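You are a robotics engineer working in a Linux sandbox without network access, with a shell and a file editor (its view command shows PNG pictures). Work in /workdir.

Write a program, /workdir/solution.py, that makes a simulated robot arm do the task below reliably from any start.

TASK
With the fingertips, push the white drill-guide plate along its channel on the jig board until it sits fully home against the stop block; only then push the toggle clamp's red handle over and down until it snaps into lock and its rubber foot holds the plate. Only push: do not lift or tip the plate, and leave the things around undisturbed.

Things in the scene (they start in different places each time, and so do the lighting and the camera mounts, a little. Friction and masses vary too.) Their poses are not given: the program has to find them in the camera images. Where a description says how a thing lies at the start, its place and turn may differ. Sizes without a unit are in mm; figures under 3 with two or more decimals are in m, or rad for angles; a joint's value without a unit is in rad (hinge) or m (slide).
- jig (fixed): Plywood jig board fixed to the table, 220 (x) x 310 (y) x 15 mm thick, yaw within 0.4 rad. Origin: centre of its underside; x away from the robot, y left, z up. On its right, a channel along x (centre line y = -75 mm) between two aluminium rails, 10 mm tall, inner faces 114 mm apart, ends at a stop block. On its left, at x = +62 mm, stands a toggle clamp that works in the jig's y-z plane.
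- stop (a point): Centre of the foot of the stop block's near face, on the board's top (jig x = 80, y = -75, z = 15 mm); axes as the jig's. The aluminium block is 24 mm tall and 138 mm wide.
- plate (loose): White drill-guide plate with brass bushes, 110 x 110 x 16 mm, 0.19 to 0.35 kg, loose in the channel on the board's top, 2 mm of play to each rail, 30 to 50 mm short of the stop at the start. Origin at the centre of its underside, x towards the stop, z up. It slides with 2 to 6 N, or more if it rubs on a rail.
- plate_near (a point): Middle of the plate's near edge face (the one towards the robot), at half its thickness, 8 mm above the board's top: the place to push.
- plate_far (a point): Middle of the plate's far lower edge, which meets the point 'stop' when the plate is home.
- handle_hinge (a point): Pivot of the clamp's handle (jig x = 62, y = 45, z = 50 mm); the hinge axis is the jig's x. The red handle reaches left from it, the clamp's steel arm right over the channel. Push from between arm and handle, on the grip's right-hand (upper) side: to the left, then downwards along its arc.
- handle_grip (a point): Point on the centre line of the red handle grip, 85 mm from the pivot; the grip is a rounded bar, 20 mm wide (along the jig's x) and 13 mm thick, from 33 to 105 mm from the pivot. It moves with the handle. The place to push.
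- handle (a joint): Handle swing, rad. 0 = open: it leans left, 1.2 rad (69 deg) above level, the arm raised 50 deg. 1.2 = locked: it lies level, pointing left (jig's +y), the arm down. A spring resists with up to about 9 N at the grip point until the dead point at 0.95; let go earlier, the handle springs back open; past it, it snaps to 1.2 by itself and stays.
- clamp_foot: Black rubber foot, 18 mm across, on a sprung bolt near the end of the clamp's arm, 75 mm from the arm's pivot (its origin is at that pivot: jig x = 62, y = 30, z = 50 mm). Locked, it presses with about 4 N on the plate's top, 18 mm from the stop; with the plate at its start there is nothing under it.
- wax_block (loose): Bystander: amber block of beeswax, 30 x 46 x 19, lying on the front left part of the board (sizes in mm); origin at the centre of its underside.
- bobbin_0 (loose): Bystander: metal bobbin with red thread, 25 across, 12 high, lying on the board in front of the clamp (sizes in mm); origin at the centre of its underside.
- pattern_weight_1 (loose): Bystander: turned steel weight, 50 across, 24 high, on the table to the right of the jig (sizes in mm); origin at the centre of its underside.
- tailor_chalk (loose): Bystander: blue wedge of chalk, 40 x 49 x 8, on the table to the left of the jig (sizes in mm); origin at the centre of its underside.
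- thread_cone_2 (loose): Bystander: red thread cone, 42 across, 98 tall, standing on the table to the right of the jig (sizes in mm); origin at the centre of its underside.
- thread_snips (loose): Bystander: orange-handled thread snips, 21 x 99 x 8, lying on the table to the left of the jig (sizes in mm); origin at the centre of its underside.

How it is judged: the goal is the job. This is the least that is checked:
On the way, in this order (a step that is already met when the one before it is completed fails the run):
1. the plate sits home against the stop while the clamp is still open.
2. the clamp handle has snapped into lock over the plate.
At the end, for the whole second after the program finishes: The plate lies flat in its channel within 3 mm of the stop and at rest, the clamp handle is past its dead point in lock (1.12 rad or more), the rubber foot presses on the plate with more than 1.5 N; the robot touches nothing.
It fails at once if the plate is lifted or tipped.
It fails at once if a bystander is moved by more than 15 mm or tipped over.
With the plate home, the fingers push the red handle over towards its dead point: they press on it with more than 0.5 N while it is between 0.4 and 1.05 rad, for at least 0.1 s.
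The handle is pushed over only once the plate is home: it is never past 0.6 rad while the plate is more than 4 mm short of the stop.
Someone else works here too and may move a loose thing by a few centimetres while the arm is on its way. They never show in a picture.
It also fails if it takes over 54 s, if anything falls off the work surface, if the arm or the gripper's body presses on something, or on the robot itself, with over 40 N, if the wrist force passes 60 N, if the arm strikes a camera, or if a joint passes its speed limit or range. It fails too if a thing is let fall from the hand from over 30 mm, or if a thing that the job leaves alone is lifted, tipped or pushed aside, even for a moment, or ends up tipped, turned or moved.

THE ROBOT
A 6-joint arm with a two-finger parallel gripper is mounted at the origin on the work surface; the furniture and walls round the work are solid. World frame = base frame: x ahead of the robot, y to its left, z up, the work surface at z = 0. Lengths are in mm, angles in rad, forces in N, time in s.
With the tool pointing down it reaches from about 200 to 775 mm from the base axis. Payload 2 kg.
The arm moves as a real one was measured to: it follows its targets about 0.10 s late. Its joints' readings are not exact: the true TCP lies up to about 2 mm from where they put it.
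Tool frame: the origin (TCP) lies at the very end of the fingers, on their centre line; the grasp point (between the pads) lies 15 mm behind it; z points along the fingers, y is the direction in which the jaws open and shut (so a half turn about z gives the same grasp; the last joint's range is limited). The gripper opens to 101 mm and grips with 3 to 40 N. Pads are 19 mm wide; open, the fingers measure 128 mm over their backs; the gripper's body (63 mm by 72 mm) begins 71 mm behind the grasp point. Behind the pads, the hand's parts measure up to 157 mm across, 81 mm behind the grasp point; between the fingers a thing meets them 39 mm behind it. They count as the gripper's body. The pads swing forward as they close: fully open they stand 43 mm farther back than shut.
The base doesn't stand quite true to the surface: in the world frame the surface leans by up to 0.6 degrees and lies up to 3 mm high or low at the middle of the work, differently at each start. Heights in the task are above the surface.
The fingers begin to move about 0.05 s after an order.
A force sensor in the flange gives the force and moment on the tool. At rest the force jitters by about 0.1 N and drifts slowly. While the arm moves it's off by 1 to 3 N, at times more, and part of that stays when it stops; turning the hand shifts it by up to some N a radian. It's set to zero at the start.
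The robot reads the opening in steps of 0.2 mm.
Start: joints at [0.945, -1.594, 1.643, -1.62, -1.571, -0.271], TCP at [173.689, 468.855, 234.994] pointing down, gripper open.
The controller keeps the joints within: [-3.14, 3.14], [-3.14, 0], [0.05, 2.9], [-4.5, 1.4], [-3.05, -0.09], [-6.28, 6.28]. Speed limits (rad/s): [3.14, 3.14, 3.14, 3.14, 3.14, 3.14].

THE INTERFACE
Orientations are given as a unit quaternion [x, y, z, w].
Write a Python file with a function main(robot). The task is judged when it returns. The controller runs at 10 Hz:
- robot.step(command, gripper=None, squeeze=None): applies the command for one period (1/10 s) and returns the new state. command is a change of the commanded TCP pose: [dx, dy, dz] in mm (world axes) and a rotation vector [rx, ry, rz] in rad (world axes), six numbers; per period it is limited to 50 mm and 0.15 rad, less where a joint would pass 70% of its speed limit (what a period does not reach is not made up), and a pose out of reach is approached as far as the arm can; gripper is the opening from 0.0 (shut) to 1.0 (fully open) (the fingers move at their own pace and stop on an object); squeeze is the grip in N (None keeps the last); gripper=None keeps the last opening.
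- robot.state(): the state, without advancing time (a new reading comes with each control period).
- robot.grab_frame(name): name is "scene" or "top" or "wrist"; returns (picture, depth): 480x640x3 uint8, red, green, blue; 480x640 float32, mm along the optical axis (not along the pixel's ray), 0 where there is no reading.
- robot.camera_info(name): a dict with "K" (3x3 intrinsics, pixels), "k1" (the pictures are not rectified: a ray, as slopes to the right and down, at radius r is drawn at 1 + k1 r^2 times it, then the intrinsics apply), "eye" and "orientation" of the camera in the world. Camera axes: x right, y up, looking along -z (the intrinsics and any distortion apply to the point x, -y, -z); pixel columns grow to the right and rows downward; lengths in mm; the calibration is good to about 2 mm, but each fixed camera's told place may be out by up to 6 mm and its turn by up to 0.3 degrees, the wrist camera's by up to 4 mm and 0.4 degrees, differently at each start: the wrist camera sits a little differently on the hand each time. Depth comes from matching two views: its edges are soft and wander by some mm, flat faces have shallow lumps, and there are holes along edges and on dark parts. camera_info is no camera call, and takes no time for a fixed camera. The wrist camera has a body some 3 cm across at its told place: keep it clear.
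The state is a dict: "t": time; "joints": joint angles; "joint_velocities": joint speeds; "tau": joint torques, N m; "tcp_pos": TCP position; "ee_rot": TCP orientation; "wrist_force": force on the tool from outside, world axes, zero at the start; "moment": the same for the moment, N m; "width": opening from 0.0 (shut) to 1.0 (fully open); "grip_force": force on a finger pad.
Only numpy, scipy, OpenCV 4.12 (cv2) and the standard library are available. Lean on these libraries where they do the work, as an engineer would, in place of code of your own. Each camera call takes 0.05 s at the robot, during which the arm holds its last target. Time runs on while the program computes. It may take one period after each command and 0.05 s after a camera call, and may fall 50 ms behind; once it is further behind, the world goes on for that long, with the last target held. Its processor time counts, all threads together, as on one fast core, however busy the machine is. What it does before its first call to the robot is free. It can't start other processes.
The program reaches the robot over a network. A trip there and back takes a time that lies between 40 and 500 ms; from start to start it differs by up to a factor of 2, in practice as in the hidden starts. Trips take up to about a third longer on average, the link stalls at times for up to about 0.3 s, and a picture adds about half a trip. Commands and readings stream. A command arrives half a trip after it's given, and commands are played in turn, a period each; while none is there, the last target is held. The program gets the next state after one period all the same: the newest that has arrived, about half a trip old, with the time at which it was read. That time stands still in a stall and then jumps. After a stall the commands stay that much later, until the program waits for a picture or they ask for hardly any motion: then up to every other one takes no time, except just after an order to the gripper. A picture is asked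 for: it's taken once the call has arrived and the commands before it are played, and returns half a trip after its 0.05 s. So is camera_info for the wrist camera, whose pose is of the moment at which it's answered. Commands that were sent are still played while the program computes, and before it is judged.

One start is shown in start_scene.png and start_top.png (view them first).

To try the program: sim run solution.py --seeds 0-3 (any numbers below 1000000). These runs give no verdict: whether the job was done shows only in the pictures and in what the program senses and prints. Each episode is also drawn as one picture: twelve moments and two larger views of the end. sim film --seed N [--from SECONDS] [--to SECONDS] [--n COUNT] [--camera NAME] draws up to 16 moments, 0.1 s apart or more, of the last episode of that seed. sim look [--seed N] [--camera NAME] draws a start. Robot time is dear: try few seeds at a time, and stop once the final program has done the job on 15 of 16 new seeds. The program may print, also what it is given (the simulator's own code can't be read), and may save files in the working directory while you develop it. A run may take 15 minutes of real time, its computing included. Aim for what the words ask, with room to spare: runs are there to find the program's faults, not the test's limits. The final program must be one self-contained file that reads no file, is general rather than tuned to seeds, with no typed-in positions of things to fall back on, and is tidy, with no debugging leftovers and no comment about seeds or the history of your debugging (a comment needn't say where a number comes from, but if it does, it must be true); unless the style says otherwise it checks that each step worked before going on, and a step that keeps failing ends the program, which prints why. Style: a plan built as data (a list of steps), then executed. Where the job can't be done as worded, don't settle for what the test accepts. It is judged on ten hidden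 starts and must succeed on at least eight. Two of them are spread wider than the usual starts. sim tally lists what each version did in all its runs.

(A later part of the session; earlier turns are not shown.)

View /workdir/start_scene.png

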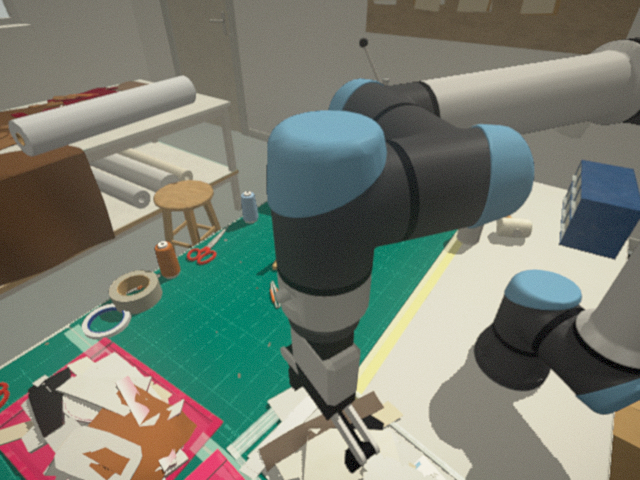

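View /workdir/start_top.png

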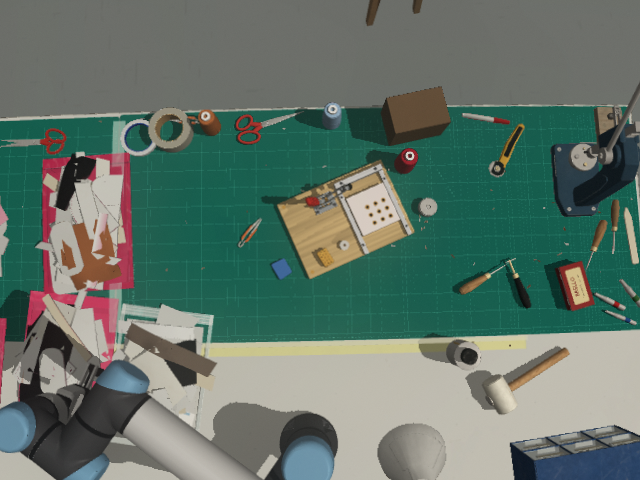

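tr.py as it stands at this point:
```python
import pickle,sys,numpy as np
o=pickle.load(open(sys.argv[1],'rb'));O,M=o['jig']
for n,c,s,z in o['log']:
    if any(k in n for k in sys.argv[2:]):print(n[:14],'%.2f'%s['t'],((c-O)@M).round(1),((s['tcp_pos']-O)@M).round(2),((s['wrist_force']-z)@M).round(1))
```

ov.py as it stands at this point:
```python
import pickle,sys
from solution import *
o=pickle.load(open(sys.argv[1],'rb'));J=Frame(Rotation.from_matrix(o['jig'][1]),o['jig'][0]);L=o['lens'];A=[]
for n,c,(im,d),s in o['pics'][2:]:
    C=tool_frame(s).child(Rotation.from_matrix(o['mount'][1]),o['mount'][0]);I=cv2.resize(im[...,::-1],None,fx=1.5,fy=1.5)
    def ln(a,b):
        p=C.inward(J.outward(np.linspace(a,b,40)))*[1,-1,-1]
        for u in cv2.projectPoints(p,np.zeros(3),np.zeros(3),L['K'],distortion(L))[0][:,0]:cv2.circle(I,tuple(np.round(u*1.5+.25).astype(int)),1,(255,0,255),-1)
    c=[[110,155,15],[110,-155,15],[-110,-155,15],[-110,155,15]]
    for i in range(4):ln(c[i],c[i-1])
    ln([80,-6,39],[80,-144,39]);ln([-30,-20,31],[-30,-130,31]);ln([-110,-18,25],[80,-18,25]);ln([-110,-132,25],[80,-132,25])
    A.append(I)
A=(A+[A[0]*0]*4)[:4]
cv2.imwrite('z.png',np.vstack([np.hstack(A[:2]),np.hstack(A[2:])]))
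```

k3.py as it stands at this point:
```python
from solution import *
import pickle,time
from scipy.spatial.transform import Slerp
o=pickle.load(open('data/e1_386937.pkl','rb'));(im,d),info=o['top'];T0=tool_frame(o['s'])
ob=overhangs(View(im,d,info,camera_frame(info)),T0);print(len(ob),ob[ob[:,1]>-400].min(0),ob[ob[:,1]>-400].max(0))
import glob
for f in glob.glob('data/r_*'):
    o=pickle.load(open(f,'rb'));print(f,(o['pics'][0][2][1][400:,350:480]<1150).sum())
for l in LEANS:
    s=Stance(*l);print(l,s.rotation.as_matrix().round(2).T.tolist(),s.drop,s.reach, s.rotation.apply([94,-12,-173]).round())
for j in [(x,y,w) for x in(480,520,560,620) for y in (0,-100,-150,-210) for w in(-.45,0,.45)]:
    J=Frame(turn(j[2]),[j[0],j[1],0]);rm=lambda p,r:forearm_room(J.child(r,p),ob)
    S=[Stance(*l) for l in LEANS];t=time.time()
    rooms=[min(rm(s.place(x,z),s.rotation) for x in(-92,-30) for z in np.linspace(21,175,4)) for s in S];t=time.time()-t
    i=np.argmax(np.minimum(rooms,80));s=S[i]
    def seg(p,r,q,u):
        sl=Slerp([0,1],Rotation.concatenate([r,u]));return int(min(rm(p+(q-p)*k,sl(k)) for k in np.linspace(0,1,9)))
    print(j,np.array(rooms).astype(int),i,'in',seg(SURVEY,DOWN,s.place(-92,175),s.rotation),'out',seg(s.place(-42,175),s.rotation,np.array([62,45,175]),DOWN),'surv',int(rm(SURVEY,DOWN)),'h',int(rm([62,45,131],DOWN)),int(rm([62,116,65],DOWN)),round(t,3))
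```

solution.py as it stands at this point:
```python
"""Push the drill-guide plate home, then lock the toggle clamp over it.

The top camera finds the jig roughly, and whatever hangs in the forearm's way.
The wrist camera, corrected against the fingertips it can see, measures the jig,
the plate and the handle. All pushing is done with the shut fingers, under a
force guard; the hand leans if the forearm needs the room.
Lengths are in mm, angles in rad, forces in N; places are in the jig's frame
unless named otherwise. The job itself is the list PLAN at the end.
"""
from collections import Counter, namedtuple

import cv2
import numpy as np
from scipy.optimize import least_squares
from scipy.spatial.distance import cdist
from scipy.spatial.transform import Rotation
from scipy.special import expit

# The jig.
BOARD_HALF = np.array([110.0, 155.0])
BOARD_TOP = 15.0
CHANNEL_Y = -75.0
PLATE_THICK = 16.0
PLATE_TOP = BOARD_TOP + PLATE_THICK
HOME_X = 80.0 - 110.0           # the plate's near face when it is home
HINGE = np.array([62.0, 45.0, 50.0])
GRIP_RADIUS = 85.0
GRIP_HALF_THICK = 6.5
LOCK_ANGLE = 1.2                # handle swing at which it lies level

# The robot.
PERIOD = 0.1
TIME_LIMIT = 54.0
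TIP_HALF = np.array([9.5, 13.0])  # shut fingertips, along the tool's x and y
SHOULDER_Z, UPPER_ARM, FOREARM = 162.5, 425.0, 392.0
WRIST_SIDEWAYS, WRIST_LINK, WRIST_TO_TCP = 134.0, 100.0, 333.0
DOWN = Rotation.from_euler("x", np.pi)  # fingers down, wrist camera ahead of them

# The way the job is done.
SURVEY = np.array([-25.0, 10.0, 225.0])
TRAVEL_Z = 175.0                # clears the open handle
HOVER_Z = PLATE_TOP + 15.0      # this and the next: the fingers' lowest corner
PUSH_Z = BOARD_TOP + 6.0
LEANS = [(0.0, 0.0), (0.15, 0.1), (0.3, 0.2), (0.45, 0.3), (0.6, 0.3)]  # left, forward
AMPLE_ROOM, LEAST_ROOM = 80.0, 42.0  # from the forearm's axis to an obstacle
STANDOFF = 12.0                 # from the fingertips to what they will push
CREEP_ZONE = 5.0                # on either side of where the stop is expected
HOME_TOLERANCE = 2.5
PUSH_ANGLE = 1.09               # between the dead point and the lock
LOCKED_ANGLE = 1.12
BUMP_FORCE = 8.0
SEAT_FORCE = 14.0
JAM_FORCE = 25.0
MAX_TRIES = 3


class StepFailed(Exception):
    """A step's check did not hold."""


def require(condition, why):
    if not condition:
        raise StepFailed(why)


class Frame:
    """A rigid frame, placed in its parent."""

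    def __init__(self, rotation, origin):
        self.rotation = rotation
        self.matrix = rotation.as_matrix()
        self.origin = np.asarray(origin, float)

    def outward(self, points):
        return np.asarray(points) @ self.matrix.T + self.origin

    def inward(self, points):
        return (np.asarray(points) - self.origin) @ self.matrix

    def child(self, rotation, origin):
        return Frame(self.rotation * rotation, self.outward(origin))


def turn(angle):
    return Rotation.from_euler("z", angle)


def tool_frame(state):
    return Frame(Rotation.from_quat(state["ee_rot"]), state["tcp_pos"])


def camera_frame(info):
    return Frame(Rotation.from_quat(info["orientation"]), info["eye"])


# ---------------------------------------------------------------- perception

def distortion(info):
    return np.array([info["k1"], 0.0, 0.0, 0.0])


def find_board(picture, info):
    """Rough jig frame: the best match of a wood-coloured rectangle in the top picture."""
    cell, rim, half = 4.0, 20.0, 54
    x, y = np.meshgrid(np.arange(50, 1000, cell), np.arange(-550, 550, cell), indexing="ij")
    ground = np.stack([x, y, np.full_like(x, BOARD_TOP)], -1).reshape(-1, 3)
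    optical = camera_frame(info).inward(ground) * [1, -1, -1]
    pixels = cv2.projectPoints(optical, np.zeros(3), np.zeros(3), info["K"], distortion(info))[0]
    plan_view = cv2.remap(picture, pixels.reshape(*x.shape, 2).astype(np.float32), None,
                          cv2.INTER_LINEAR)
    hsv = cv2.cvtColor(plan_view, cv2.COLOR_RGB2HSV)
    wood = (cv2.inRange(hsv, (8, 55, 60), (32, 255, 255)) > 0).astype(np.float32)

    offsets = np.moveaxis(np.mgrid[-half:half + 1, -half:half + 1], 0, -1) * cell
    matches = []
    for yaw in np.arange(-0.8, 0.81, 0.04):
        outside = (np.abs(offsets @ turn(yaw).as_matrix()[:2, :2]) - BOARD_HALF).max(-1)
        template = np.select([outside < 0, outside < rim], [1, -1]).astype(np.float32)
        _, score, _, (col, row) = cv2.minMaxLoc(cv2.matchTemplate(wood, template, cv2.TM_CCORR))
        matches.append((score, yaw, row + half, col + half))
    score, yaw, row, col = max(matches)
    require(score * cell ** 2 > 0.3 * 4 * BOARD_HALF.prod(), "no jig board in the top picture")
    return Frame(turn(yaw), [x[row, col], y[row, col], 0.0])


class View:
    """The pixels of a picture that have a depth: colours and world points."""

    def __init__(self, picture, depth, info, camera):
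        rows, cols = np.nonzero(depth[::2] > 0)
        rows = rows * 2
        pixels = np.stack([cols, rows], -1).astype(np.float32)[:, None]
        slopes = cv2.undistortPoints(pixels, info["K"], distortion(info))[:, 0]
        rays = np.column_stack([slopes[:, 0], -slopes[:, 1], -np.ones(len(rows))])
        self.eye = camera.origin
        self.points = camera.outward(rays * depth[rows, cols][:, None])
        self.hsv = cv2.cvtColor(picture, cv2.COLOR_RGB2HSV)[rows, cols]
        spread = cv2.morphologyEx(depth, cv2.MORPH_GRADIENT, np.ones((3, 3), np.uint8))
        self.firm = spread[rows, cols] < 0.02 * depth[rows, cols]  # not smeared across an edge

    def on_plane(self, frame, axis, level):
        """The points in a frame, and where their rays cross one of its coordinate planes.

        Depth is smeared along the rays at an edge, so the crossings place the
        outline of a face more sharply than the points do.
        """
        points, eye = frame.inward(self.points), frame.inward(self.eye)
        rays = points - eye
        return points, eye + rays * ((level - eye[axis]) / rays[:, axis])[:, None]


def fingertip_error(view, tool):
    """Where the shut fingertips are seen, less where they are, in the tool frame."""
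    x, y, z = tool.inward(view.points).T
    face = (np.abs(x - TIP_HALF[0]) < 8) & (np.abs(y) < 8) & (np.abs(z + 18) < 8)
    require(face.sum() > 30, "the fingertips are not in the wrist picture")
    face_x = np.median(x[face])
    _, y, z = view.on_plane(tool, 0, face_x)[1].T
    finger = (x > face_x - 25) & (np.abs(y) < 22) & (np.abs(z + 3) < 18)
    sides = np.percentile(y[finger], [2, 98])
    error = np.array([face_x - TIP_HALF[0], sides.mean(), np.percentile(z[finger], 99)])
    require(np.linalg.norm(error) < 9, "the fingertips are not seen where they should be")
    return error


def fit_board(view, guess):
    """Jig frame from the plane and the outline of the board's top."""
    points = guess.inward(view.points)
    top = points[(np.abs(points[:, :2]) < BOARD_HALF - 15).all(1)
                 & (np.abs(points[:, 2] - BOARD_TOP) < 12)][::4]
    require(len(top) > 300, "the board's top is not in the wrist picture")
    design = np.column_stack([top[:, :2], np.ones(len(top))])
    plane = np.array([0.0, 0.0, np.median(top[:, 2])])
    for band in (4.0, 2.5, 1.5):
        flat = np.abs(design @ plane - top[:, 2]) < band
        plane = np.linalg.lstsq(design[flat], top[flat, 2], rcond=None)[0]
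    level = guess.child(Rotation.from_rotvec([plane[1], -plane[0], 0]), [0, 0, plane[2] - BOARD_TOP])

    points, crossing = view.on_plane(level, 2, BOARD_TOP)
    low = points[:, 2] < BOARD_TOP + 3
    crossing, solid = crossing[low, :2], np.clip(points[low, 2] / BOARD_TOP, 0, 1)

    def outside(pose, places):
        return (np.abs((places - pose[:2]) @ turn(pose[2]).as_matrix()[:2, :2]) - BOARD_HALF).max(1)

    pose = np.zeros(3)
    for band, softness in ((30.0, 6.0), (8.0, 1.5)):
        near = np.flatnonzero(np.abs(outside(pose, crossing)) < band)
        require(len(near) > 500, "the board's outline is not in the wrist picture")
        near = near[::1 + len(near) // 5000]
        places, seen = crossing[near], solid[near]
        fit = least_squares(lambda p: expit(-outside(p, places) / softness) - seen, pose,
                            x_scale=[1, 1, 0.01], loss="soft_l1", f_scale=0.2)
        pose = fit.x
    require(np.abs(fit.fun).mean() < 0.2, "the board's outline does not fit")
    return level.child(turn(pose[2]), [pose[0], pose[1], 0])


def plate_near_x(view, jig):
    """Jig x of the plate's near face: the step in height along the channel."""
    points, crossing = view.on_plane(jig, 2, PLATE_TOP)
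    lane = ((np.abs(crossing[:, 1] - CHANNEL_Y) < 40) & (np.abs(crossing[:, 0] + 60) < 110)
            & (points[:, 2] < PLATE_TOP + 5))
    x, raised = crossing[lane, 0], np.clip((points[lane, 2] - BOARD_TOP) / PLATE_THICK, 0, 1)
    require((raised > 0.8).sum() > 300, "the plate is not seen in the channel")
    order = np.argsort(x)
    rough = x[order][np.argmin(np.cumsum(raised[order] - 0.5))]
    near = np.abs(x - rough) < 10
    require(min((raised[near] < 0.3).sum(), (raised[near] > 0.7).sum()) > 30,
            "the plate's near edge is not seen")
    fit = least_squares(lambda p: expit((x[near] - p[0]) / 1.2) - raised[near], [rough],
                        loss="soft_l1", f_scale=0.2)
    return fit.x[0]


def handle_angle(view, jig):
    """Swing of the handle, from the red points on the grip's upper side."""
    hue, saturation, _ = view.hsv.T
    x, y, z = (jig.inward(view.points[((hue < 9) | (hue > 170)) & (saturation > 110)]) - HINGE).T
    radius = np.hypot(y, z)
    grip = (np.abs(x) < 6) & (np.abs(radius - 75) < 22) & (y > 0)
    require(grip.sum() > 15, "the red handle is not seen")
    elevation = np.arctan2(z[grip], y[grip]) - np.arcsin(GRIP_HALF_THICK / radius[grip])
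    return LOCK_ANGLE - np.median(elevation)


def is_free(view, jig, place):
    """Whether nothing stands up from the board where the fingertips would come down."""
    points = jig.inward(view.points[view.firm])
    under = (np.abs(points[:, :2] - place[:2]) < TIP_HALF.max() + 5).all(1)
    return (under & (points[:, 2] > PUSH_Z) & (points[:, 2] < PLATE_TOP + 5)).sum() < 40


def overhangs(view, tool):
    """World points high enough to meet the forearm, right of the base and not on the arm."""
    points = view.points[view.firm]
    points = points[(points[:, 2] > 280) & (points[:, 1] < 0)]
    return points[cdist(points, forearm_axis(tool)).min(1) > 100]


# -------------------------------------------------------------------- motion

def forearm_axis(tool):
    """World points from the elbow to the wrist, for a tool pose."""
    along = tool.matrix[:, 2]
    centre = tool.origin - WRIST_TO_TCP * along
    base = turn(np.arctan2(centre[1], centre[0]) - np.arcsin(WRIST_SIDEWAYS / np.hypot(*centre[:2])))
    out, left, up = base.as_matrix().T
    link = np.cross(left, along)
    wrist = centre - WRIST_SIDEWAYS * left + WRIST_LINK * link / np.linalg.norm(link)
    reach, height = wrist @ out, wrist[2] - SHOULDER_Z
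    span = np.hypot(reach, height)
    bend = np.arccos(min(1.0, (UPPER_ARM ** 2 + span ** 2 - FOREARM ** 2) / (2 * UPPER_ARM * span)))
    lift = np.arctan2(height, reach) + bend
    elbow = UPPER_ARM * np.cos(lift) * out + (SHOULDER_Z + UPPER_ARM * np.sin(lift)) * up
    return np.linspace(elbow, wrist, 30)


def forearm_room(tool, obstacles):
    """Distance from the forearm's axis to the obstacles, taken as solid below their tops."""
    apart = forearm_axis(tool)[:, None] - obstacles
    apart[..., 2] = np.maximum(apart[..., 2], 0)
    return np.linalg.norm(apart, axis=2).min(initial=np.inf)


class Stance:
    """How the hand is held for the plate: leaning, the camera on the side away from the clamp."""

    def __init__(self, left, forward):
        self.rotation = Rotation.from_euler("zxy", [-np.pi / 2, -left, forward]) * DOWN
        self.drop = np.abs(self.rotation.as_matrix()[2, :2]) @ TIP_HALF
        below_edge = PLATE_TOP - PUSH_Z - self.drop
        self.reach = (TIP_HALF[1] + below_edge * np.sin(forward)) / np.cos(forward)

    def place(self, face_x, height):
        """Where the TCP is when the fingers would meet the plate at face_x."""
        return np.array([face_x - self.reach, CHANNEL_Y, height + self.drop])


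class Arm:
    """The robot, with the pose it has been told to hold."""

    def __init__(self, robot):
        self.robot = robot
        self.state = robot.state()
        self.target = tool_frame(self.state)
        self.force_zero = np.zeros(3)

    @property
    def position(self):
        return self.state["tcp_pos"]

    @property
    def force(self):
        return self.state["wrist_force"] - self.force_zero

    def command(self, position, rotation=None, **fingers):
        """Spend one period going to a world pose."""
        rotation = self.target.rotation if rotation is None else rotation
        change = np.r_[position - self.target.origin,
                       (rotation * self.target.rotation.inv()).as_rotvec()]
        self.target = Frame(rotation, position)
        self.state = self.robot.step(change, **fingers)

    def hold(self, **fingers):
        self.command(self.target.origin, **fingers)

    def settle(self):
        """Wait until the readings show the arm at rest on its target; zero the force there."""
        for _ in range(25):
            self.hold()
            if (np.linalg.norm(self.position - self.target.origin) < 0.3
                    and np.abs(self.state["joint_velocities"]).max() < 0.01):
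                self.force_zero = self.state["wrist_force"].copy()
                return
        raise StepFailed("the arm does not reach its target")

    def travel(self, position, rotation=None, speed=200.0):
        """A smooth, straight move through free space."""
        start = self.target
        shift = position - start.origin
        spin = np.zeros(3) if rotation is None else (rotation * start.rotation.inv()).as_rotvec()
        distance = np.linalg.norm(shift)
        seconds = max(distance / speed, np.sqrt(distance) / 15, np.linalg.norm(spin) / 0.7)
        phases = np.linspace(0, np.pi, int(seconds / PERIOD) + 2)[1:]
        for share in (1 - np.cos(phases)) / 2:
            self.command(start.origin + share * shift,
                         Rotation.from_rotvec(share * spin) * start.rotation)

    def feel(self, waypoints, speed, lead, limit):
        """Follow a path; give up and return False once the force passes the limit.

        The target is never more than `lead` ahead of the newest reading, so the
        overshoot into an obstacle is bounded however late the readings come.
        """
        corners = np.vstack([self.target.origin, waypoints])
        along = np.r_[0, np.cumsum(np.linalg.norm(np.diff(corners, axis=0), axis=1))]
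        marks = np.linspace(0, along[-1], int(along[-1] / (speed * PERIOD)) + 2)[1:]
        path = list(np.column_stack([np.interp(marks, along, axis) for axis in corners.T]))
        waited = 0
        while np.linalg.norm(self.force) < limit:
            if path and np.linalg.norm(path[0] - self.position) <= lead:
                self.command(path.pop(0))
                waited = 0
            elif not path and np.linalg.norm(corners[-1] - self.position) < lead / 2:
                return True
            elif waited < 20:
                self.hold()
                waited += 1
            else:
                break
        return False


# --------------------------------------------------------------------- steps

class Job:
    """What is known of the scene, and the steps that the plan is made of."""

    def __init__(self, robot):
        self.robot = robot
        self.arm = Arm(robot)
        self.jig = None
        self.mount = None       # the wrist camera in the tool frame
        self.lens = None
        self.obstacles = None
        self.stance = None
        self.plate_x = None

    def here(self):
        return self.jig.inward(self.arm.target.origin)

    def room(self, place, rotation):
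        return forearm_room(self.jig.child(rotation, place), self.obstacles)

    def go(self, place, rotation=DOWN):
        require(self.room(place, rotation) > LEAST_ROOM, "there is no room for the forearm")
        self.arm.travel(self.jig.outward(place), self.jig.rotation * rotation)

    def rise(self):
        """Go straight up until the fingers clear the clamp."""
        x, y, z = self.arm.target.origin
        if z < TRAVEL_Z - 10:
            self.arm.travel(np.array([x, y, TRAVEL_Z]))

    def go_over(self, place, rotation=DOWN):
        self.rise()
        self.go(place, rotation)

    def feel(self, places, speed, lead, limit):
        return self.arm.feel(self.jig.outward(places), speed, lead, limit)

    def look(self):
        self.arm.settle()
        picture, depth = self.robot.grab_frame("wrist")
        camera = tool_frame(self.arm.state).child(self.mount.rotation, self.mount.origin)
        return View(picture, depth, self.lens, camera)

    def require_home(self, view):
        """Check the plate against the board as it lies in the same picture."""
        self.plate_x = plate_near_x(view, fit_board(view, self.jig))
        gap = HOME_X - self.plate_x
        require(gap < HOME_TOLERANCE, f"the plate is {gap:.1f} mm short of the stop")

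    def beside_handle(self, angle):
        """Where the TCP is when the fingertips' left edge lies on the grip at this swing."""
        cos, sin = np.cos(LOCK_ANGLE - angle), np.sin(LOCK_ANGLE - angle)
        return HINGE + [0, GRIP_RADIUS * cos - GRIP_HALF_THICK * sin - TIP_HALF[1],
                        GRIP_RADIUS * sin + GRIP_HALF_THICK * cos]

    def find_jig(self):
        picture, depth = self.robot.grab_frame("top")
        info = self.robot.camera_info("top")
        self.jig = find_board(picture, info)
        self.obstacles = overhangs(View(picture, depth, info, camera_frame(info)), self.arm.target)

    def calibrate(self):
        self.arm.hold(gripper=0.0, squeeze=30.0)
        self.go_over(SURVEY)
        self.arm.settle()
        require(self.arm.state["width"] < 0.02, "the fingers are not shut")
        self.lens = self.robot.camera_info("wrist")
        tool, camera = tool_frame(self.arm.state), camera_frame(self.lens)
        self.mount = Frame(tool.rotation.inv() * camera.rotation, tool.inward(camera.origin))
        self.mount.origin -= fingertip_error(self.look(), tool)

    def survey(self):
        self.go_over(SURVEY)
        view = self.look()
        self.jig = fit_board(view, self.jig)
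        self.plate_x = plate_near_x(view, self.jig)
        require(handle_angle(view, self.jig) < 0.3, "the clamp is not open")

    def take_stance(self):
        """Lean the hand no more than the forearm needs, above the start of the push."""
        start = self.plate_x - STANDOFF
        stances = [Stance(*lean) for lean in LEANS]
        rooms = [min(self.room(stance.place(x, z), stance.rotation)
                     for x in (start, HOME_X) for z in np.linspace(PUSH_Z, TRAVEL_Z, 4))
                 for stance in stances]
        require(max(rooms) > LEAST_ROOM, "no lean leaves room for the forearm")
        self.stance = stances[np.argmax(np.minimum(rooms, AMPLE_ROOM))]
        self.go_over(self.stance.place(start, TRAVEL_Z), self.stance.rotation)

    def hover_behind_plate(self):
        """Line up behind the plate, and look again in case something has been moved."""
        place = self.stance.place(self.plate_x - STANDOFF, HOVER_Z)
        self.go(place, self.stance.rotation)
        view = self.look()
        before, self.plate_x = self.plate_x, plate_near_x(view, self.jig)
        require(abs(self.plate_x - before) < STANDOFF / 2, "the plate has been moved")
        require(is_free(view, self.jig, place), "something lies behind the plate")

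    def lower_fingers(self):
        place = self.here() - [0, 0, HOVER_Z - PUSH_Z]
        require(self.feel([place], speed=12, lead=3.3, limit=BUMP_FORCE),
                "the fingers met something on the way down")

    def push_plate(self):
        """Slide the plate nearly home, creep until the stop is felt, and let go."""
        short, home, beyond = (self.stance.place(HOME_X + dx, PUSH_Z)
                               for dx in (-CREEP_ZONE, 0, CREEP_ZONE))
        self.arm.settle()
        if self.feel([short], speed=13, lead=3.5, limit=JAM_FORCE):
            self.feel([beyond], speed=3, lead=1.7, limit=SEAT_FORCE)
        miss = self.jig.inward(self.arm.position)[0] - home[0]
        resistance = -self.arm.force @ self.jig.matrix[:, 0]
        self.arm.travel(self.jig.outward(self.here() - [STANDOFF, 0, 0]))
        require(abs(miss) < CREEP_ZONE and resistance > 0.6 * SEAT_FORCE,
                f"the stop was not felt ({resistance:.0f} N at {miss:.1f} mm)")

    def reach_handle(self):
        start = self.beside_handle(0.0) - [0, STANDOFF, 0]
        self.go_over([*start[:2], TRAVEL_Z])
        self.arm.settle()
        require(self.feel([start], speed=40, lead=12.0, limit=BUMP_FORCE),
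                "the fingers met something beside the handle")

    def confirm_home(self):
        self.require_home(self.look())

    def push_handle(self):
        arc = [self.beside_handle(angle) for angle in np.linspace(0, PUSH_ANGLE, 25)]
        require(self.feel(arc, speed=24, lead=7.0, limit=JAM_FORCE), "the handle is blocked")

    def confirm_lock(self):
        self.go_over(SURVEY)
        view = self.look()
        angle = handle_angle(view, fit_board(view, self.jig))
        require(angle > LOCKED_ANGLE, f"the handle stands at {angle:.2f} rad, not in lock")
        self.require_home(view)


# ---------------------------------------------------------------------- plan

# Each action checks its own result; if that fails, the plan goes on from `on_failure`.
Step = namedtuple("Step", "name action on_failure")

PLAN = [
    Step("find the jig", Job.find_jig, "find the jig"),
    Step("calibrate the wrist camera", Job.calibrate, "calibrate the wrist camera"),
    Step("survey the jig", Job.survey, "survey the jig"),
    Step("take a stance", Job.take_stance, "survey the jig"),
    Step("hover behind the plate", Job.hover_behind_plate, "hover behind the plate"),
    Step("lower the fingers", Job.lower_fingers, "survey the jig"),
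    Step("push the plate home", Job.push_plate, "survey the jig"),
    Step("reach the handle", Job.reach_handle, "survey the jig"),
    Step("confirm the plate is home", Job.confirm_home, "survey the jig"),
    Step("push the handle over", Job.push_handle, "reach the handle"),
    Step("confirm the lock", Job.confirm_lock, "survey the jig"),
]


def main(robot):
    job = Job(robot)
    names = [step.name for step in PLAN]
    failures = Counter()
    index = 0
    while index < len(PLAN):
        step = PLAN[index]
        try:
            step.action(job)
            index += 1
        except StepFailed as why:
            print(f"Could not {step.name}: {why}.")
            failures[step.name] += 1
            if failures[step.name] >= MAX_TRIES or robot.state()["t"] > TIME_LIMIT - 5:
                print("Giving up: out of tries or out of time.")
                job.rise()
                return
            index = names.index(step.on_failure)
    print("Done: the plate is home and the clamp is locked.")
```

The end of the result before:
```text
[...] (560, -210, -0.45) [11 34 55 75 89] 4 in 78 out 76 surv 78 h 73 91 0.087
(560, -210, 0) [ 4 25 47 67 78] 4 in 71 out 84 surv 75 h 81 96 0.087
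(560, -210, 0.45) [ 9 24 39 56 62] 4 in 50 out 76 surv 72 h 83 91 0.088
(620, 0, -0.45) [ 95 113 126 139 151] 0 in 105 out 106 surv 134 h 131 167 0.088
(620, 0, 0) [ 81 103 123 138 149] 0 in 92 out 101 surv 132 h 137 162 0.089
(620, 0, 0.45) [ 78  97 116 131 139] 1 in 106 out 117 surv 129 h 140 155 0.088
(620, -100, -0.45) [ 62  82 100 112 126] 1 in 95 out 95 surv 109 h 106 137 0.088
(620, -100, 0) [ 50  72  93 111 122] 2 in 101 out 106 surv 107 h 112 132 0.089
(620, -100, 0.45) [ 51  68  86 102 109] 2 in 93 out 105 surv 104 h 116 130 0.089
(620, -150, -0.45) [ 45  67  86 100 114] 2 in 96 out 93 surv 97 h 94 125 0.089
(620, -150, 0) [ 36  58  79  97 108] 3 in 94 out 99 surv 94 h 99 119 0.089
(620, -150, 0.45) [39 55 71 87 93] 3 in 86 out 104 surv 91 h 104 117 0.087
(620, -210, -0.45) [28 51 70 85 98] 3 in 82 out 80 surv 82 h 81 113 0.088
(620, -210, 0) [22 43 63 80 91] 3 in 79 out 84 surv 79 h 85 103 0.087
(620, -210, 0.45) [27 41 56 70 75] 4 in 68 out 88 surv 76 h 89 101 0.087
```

```bash
cd /workdir; python3 - <<'E'
s=open('solution.py').read()
s=s.replace('''needs, above the start of the push."""''','''needs during the push."""''')
s=s.replace('''        self.go_over(self.stance.place(start, TRAVEL_Z), self.stance.rotation)
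''','''        self.go(SURVEY, self.stance.rotation)
''')
s=s.replace('''    def go_over(self, place, rotation=DOWN):
        self.rise()
        self.go(place, rotation)
''','''    def go_over(self, place):
        self.rise()
        self.go(place)
''')
open('solution.py','w').write(s)
s=open('k3.py').read()
s=s[:s.index("    print(j,np")]+'''    T=J.child(s.rotation,s.place(-92,21));F=forearm_axis(T);c=T.origin-333*T.matrix[:,2]
    q1=np.arctan2(c[1],c[0])-np.arcsin(134/np.hypot(*c[:2]));w2=F[-1]+134*np.array([-np.sin(q1),np.cos(q1),0])
    cam=cdist([T.outward([94,-12,-173])],np.vstack([F,np.linspace(F[-1]-(w2-F[-1])*.4,w2,20)])).min()
    if j[1]<-50 and j[0]<600: print(j,i,int(rooms[i]),'turn',seg(SURVEY,DOWN,SURVEY,s.rotation),'in',seg(SURVEY,s.rotation,s.place(-92,46),s.rotation),'cam',int(cam))
'''
open('k3.py','w').write(s)
E
python3 k3.py | tail -27
cat >> dbg_tail.py <<'E'
        print('lean',j.stance and j.stance.rotation.apply([0,0,-1]).round(2),'min room %.0f'%min(forearm_room(tool_frame(l[2]),j.obstacles[::4]) for l in spy.log[20::6]))
E
cat solution.py dbg_tail.py > dbg.py; rm data/r_*;  sim run dbg.py --seeds 2-3
```

```text
(480, -100, -0.45) 3 93 turn 92 in 93 cam 147
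(480, -100, 0) 3 88 turn 87 in 88 cam 176
(480, -100, 0.45) 4 88 turn 82 in 88 cam 214
(480, -150, -0.45) 4 92 turn 78 in 92 cam 131
(480, -150, 0) 4 85 turn 73 in 85 cam 171
(480, -150, 0.45) 4 68 turn 66 in 68 cam 224
(480, -210, -0.45) 4 72 turn 64 in 72 cam 137
(480, -210, 0) 4 63 turn 60 in 63 cam 184
(480, -210, 0.45) 4 44 turn 47 in 44 cam 233
(520, -100, -0.45) 2 82 turn 100 in 82 cam 165
(520, -100, 0) 3 94 turn 96 in 94 cam 174
(520, -100, 0.45) 3 84 turn 92 in 84 cam 217
(520, -150, -0.45) 3 84 turn 86 in 84 cam 150
(520, -150, 0) 4 90 turn 83 in 90 cam 168
(520, -150, 0.45) 4 76 turn 77 in 76 cam 220
(520, -210, -0.45) 4 81 turn 72 in 81 cam 135
(520, -210, 0) 4 70 turn 69 in 70 cam 180
(520, -210, 0.45) 4 54 turn 60 in 54 cam 230
(560, -100, -0.45) 2 89 turn 105 in 90 cam 164
(560, -100, 0) 2 81 turn 102 in 81 cam 193
(560, -100, 0.45) 3 91 turn 99 in 91 cam 214
(560, -150, -0.45) 3 92 turn 93 in 92 cam 149
(560, -150, 0) 3 85 turn 90 in 85 cam 179
(560, -150, 0.45) 4 82 turn 86 in 82 cam 218
(560, -210, -0.45) 4 89 turn 78 in 89 cam 133
(560, -210, 0) 4 78 turn 75 in 78 cam 176
(560, -210, 0.45) 4 62 turn 71 in 62 cam 226
seed 2: ran (31.08 s, 0.36 s of it while the program computed)
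  peaks (forces smoothed over 0.04 s; joint_speed as a share of its limit): {'wrist_N': 15.62, 'joint_speed': 0.38}
  printed:
    0.2 find the jig | jig[526. -74.   0.] -0.320
    4.0 calibrate the wr | tip[-0.9  0.6 -2.4] Fmax 2.6 at [-183.3  140.6  228.4]
    4.4 survey the jig | jig[520.5 -77.6  -1.6] -0.329 plate -66.3 handle -0.006 Fmax 0.3 at [-20.6  14.2 226.7]
    6.7 take a stance | Fmax 2.4 at [-24.6  10.4 225.1]
    8.2 hover behind the | plate -67.2 Fmax 3.4 at [-89.3 -70.7  59.9]
    10.5 lower the finger | Fmax 1.2 at [-92.5 -75.   41.2]
    17.4 push the plate h | Fmax 16.0 at [-42.8 -75.2  26.2]
    22.2 reach the handle | Fmax 2.6 at [ 27.    8.1 175.4]
    22.6 confirm the plat | jig[522.  -77.7  -1.8] -0.329 plate -29.1 Fmax 0.8 at [ 62.   44.7 131.6]
    27.4 push the handle  | Fmax 12.2 at [ 62.2  82.4 119.3]
    29.8 confirm the lock | jig[520.9 -77.3  -1.6] -0.329 handle 1.207 jig[520.9 -77.3  -1.6] -0.329 plate -27.9 Fmax 2.6 at [ 53.  104.4 181.6]
    Done: the plate is home and the clamp is locked.
    lean [0.19 0.3  0.94] min room 96
seed 3: ran (33.91 s, 0.33 s of it while the program computed)
  peaks (forces smoothed over 0.04 s; joint_speed as a share of its limit): {'wrist_N': 15.35, 'joint_speed': 0.4}
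  printed:
    0.2 find the jig | jig[ 566. -146.    0.] 0.080
    4.3 calibrate the wr | tip[ 1.9  0.5 -3.3] Fmax 2.6 at [-215.6  392.6  231.2]
    4.7 survey the jig | jig[ 564.7 -143.7   -5.5] 0.067 plate -77.9 handle 0.003 Fmax 0.2 at [-22.2   7.2 230.7]
    7.0 take a stance | Fmax 2.1 at [-24.9  10.  225. ]
    8.7 hover behind the | plate -78.2 Fmax 2.8 at [-35.6  -1.6 201.7]
    10.8 lower the finger | Fmax 1.3 at [-104.2  -75.    34. ]
    20.0 push the plate h | Fmax 15.9 at [-43.9 -75.3  28.7]
    24.7 reach the handle | Fmax 2.6 at [-54.6 -74.9  36.9]
    25.1 confirm the plat | jig[ 566.  -143.8   -4.8] 0.066 plate -29.8 Fmax 1.1 at [ 62.   44.7 131.6]
    30.4 push the handle  | Fmax 9.7 at [ 62.1  76.2 122.6]
    32.6 confirm the lock | jig[ 564.8 -143.7   -5.6] 0.069 handle 1.200 jig[ 564.8 -143.7   -5.6] 0.069 plate -29.3 Fmax 1.9 at [-18.4  17.6 221.8]
    Done: the plate is home and the clamp is locked.
    lean [0.27 0.43 0.86] min room 93
seed 2 drawn, picture: /workdir/pics/film_13_2.png
seed 3 drawn, picture: /workdir/pics/film_13_3.png
2 run
```

```bash
cd /workdir; python3 tr.py data/r_564* "push the p" | awk 'NR%4==0'; python3 ov.py data/r_564*; sim film --seed 3 --from 8 --to 24 --n 12
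```

View /workdir/z.png

View /workdir/pics/film_13_3.png

```text
push the plate 11.21 [-101.6  -75.    28.8] [-103.33  -74.99   28.8 ] [ 0.1 -0.2  0.1]
push the plate 11.61 [-97.8 -75.   28.8] [-99.95 -74.99  28.78] [-0.8  0.1 -0.8]
push the plate 12.01 [-94.  -75.   28.8] [-96.12 -74.98  28.78] [-0.6 -0.2 -1. ]
push the plate 12.41 [-90.1 -75.   28.8] [-92.41 -75.02  28.77] [-1.5 -0.8  0. ]
push the plate 12.80 [-87.6 -75.   28.8] [-88.78 -75.    28.77] [-2.1 -0.1 -0. ]
push the plate 13.21 [-83.8 -75.   28.8] [-85.27 -75.03  28.76] [-1.7  0.1 -0.1]
push the plate 13.60 [-79.9 -75.   28.8] [-82.27 -75.03  28.77] [-1.6 -0.3 -0.8]
push the plate 14.01 [-77.4 -75.   28.8] [-78.47 -75.03  28.78] [-1.7 -0.1  0.3]
push the plate 14.41 [-73.5 -75.   28.8] [-75.08 -75.05  28.79] [-1.3 -0.7 -0.2]
push the plate 14.81 [-69.7 -75.   28.8] [-71.98 -75.05  28.81] [-2.2 -0.5 -0.1]
push the plate 15.21 [-67.2 -75.   28.8] [-68.28 -75.04  28.78] [-2.2 -0.4  0.6]
push the plate 15.61 [-63.3 -75.   28.8] [-64.84 -75.06  28.81] [-1.7 -0.2  0.2]
push the plate 16.01 [-59.5 -75.   28.8] [-61.78 -75.06  28.79] [-1.5 -0.8  0.4]
push the plate 16.41 [-56.9 -75.   28.8] [-58.06 -75.07  28.83] [-2.5 -0.8  0.7]
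push the plate 16.81 [-53.1 -75.   28.8] [-54.62 -75.07  28.84] [-2.6 -0.7  0. ]
push the plate 17.20 [-49.3 -75.   28.8] [-51.63 -75.07  28.83] [-1.4  0.4  1. ]
push the plate 17.60 [-48.4 -75.   28.8] [-49.05 -75.09  28.85] [-1.9  0.1  1. ]
push the plate 18.01 [-47.2 -75.   28.8] [-47.85 -75.07  28.85] [-1.7  0.1  0.9]
push the plate 18.41 [-46.1 -75.   28.8] [-46.66 -75.08  28.86] [-1.2 -1.1  1.2]
push the plate 18.81 [-44.9 -75.   28.8] [-45.5  -75.09  28.86] [-1.2 -0.2  0.6]
push the plate 19.20 [-43.7 -75.   28.8] [-44.57 -75.25  28.9 ] [-3.8 -1.8  0.8]
push the plate 19.60 [-42.5 -75.   28.8] [-44.11 -75.3   28.77] [-11.6  -0.9   4.3]
push the plate 20.01 [-54.5 -75.   28.8] [-47.13 -75.1   28.84] [-0.   0.2  0.1]
picture: /workdir/pics/part_0_3.png
```

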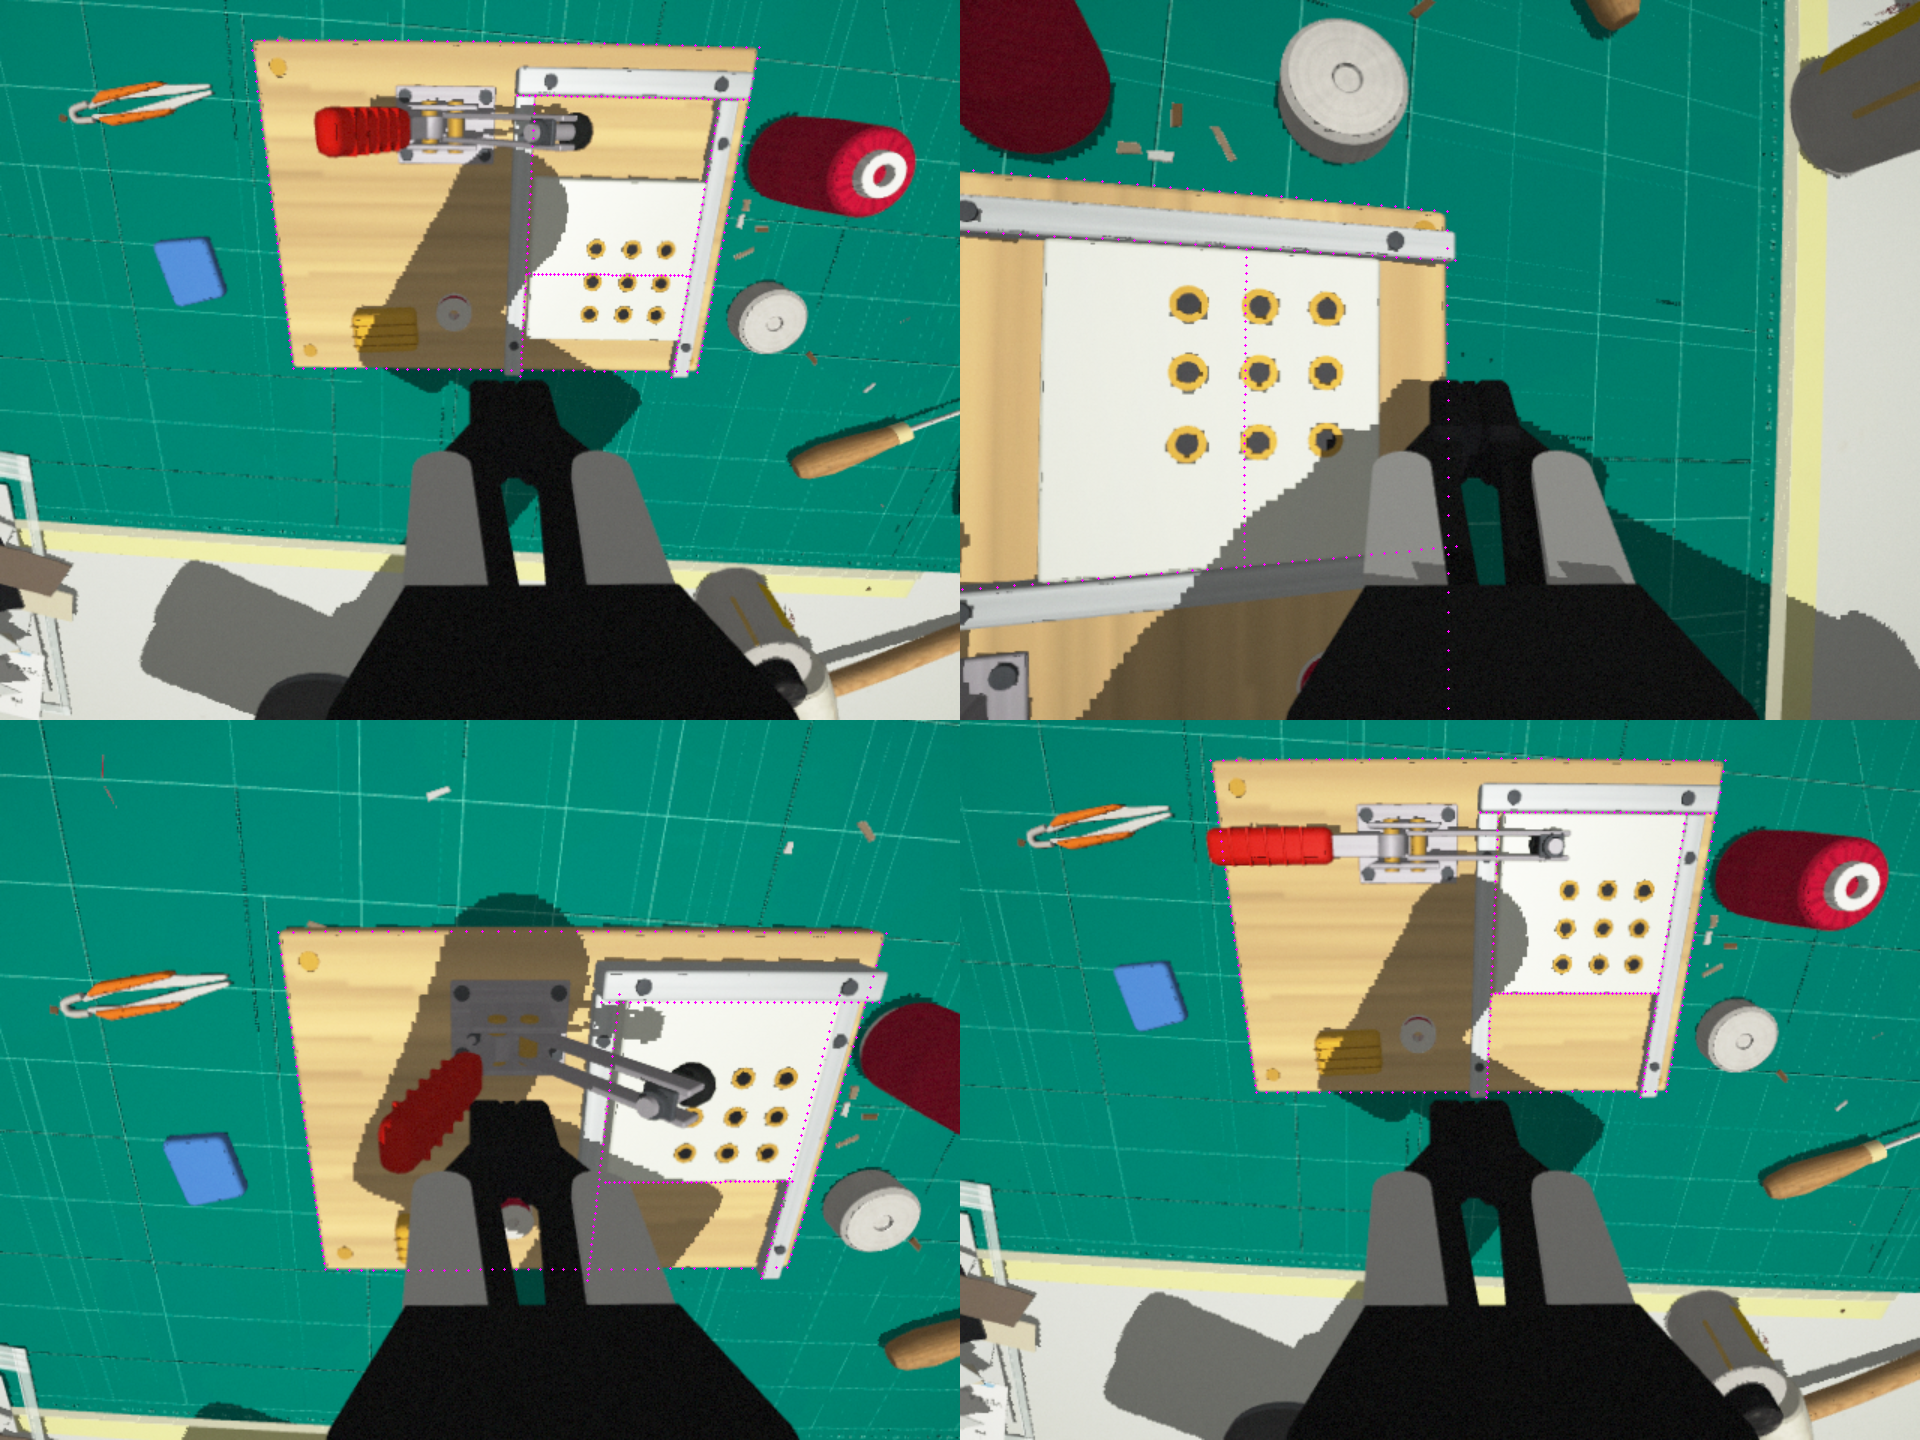

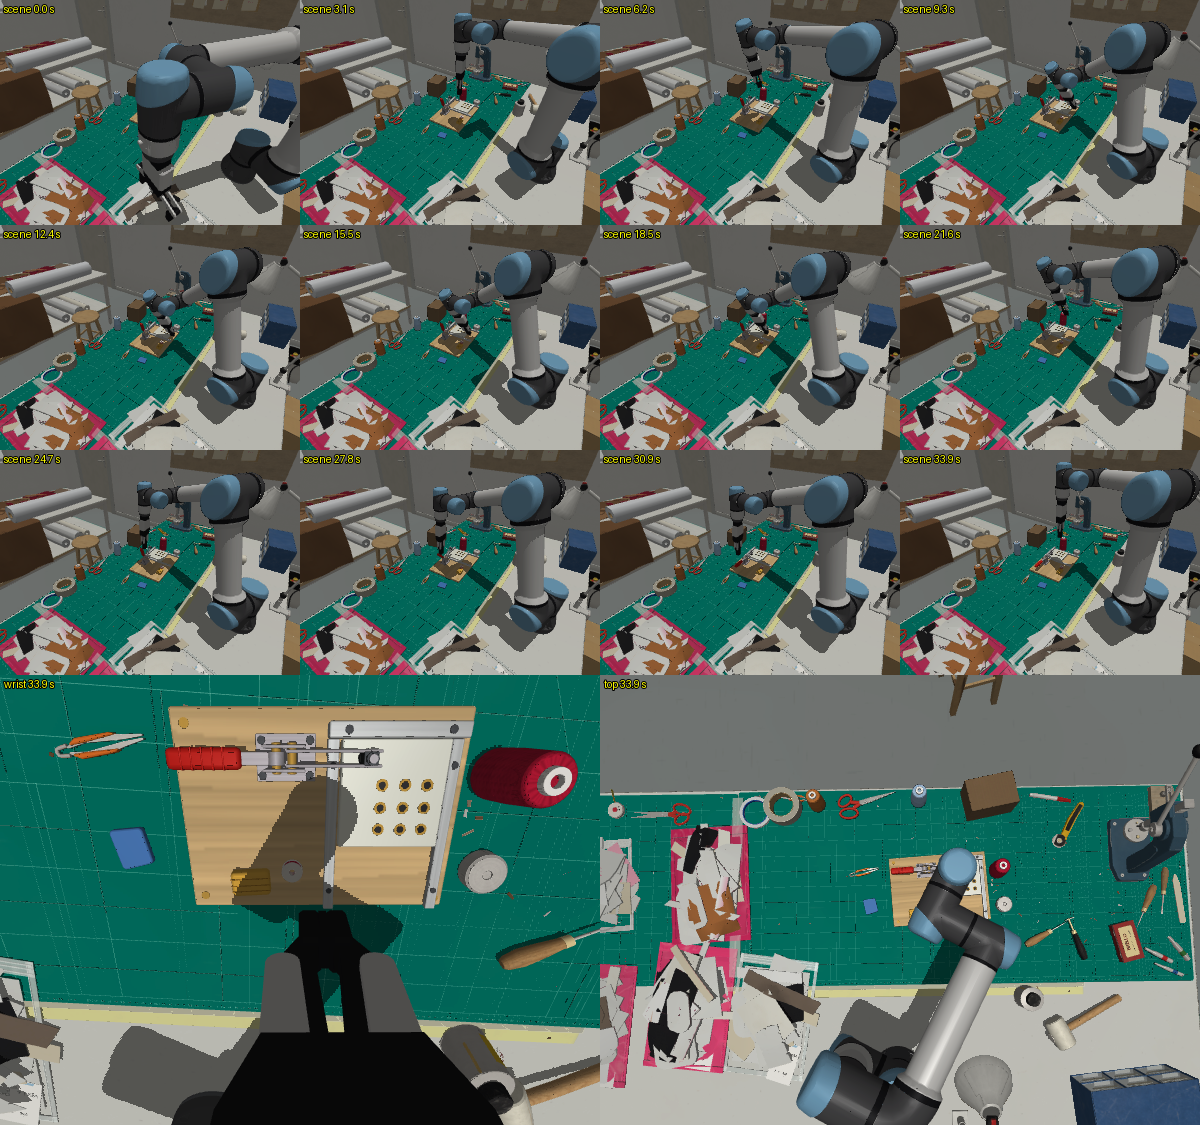

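```bash
cd /workdir; python3 - <<'E'
s=open('solution.py').read()
def rep(a,b):
    global s
    assert s.count(a)==1,a
    s=s.replace(a,b)
rep("HOME_TOLERANCE = 2.5","HOME_TOLERANCE = 2.0")
rep('''        self.plate_x = plate_near_x(view, fit_board(view, self.jig))
        gap = HOME_X - self.plate_x
        require(gap < HOME_TOLERANCE, f"the plate is {gap:.1f} mm short of the stop")
''','''        gap = HOME_X - plate_near_x(view, fit_board(view, self.jig))
        require(gap < HOME_TOLERANCE, f"the plate is {gap:.1f} mm short of the stop")
        return gap
''')
rep('''not in lock")
        self.require_home(view)
''','''not in lock")
        gap = self.require_home(view)
        print(f"Seen at the end: handle at {angle:.2f} rad, gap at the stop {gap:.1f} mm.")
''')
open('solution.py','w').write(s)
E
cat > force.py <<'E'
LEANS=[(0.6,0.3)]
_ts=Job.take_stance;_ph=Job.push_handle;_c=Counter()
def _a(j):
    if not _c['a']: j.plate_x+=22
    _c['a']+=1;_ts(j)
def _b(j):
    global PUSH_ANGLE
    PUSH_ANGLE=1.09 if _c['b'] else .6
    _c['b']+=1;_ph(j)
PLAN[:]=[s._replace(action={_ts:_a,_ph:_b}.get(s.action,s.action)) for s in PLAN]
E
cat solution.py force.py dbg_tail.py > dbg.py; sim run dbg.py --seeds 8
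```

```text
seed 8: ran (51.58 s, 0.5 s of it while the program computed)
  peaks (forces smoothed over 0.04 s; joint_speed as a share of its limit): {'wrist_N': 15.04, 'joint_speed': 0.43}
  printed:
    0.2 find the jig | jig[514.  74.   0.] 0.240
    3.6 calibrate the wr | tip[ 0.4 -1.1 -2.8] Fmax 5.9 at [-50.   63.8 226.2]
    4.0 survey the jig | jig[516.2  73.5  -2.2] 0.226 plate -61.2 handle -0.004 Fmax 0.3 at [-27.6   8.3 227.2]
    6.3 take a stance | Fmax 5.6 at [-25.6   9.7 225.3]
    7.7 hover behind the | plate -61.4 Fmax 7.0 at [-30.9  -3.4 198.2]
    Could not hover behind the plate: the plate has been moved.
    8.6 hover behind the | plate -62.2 Fmax 1.7 at [-85.6 -75.   55. ]
    10.8 lower the finger | Fmax 1.6 at [-87.4 -75.   31.8]
    18.4 push the plate h | Fmax 15.3 at [-43.2 -75.1  29.8]
    23.2 reach the handle | Fmax 6.2 at [ 62.   44.7 175. ]
    23.6 confirm the plat | jig[517.2  74.7  -1.7] 0.229 plate -29.7 Fmax 0.8 at [ 61.9  44.8 132.2]
    26.6 push the handle  | Fmax 12.2 at [ 62.1  85.9 116.5]
    28.5 confirm the lock | jig[516.   73.4  -2.1] 0.227 handle -0.005 Fmax 7.6 at [ 62.1  98.4 104. ]
    Could not confirm the lock: the handle stands at -0.00 rad, not in lock.
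    28.8 survey the jig | jig[516.1  73.6  -2.1] 0.230 plate -28.8 handle -0.010 Fmax 0.4 at [-24.5   9.7 224.9]
    31.2 take a stance | Fmax 5.9 at [-25.  10. 225.]
    32.6 hover behind the | plate -29.6 Fmax 7.7 at [-45.9 -50.9 102.9]
    34.8 lower the finger | Fmax 1.6 at [-54.7 -75.   34.1]
    38.3 push the plate h | Fmax 15.5 at [-43.2 -75.   29.7]
    43.0 reach the handle | Fmax 6.0 at [ 62.   44.7 175. ]
    43.5 confirm the plat | jig[517.3  74.6  -1.6] 0.229 plate -29.8 Fmax 0.9 at [ 61.9  44.8 131.7]
    48.1 push the handle  | Fmax 11.8 at [ 62.1  86.5 115.9]
    Seen at the end: handle at 1.20 rad, gap at the stop -1.1 mm.
    50.3 confirm the lock | jig[516.1  73.4  -2.1] 0.227 handle 1.204 jig[516.1  73.4  -2.1] 0.227 plate -28.9 Fmax 2.5 at [ 27.5  72.7 197. ]
    Done: the plate is home and the clamp is locked.
    lean [0.24 0.56 0.79] min room 148
seed 8 drawn, picture: /workdir/pics/film_14_8.png
1 run
```

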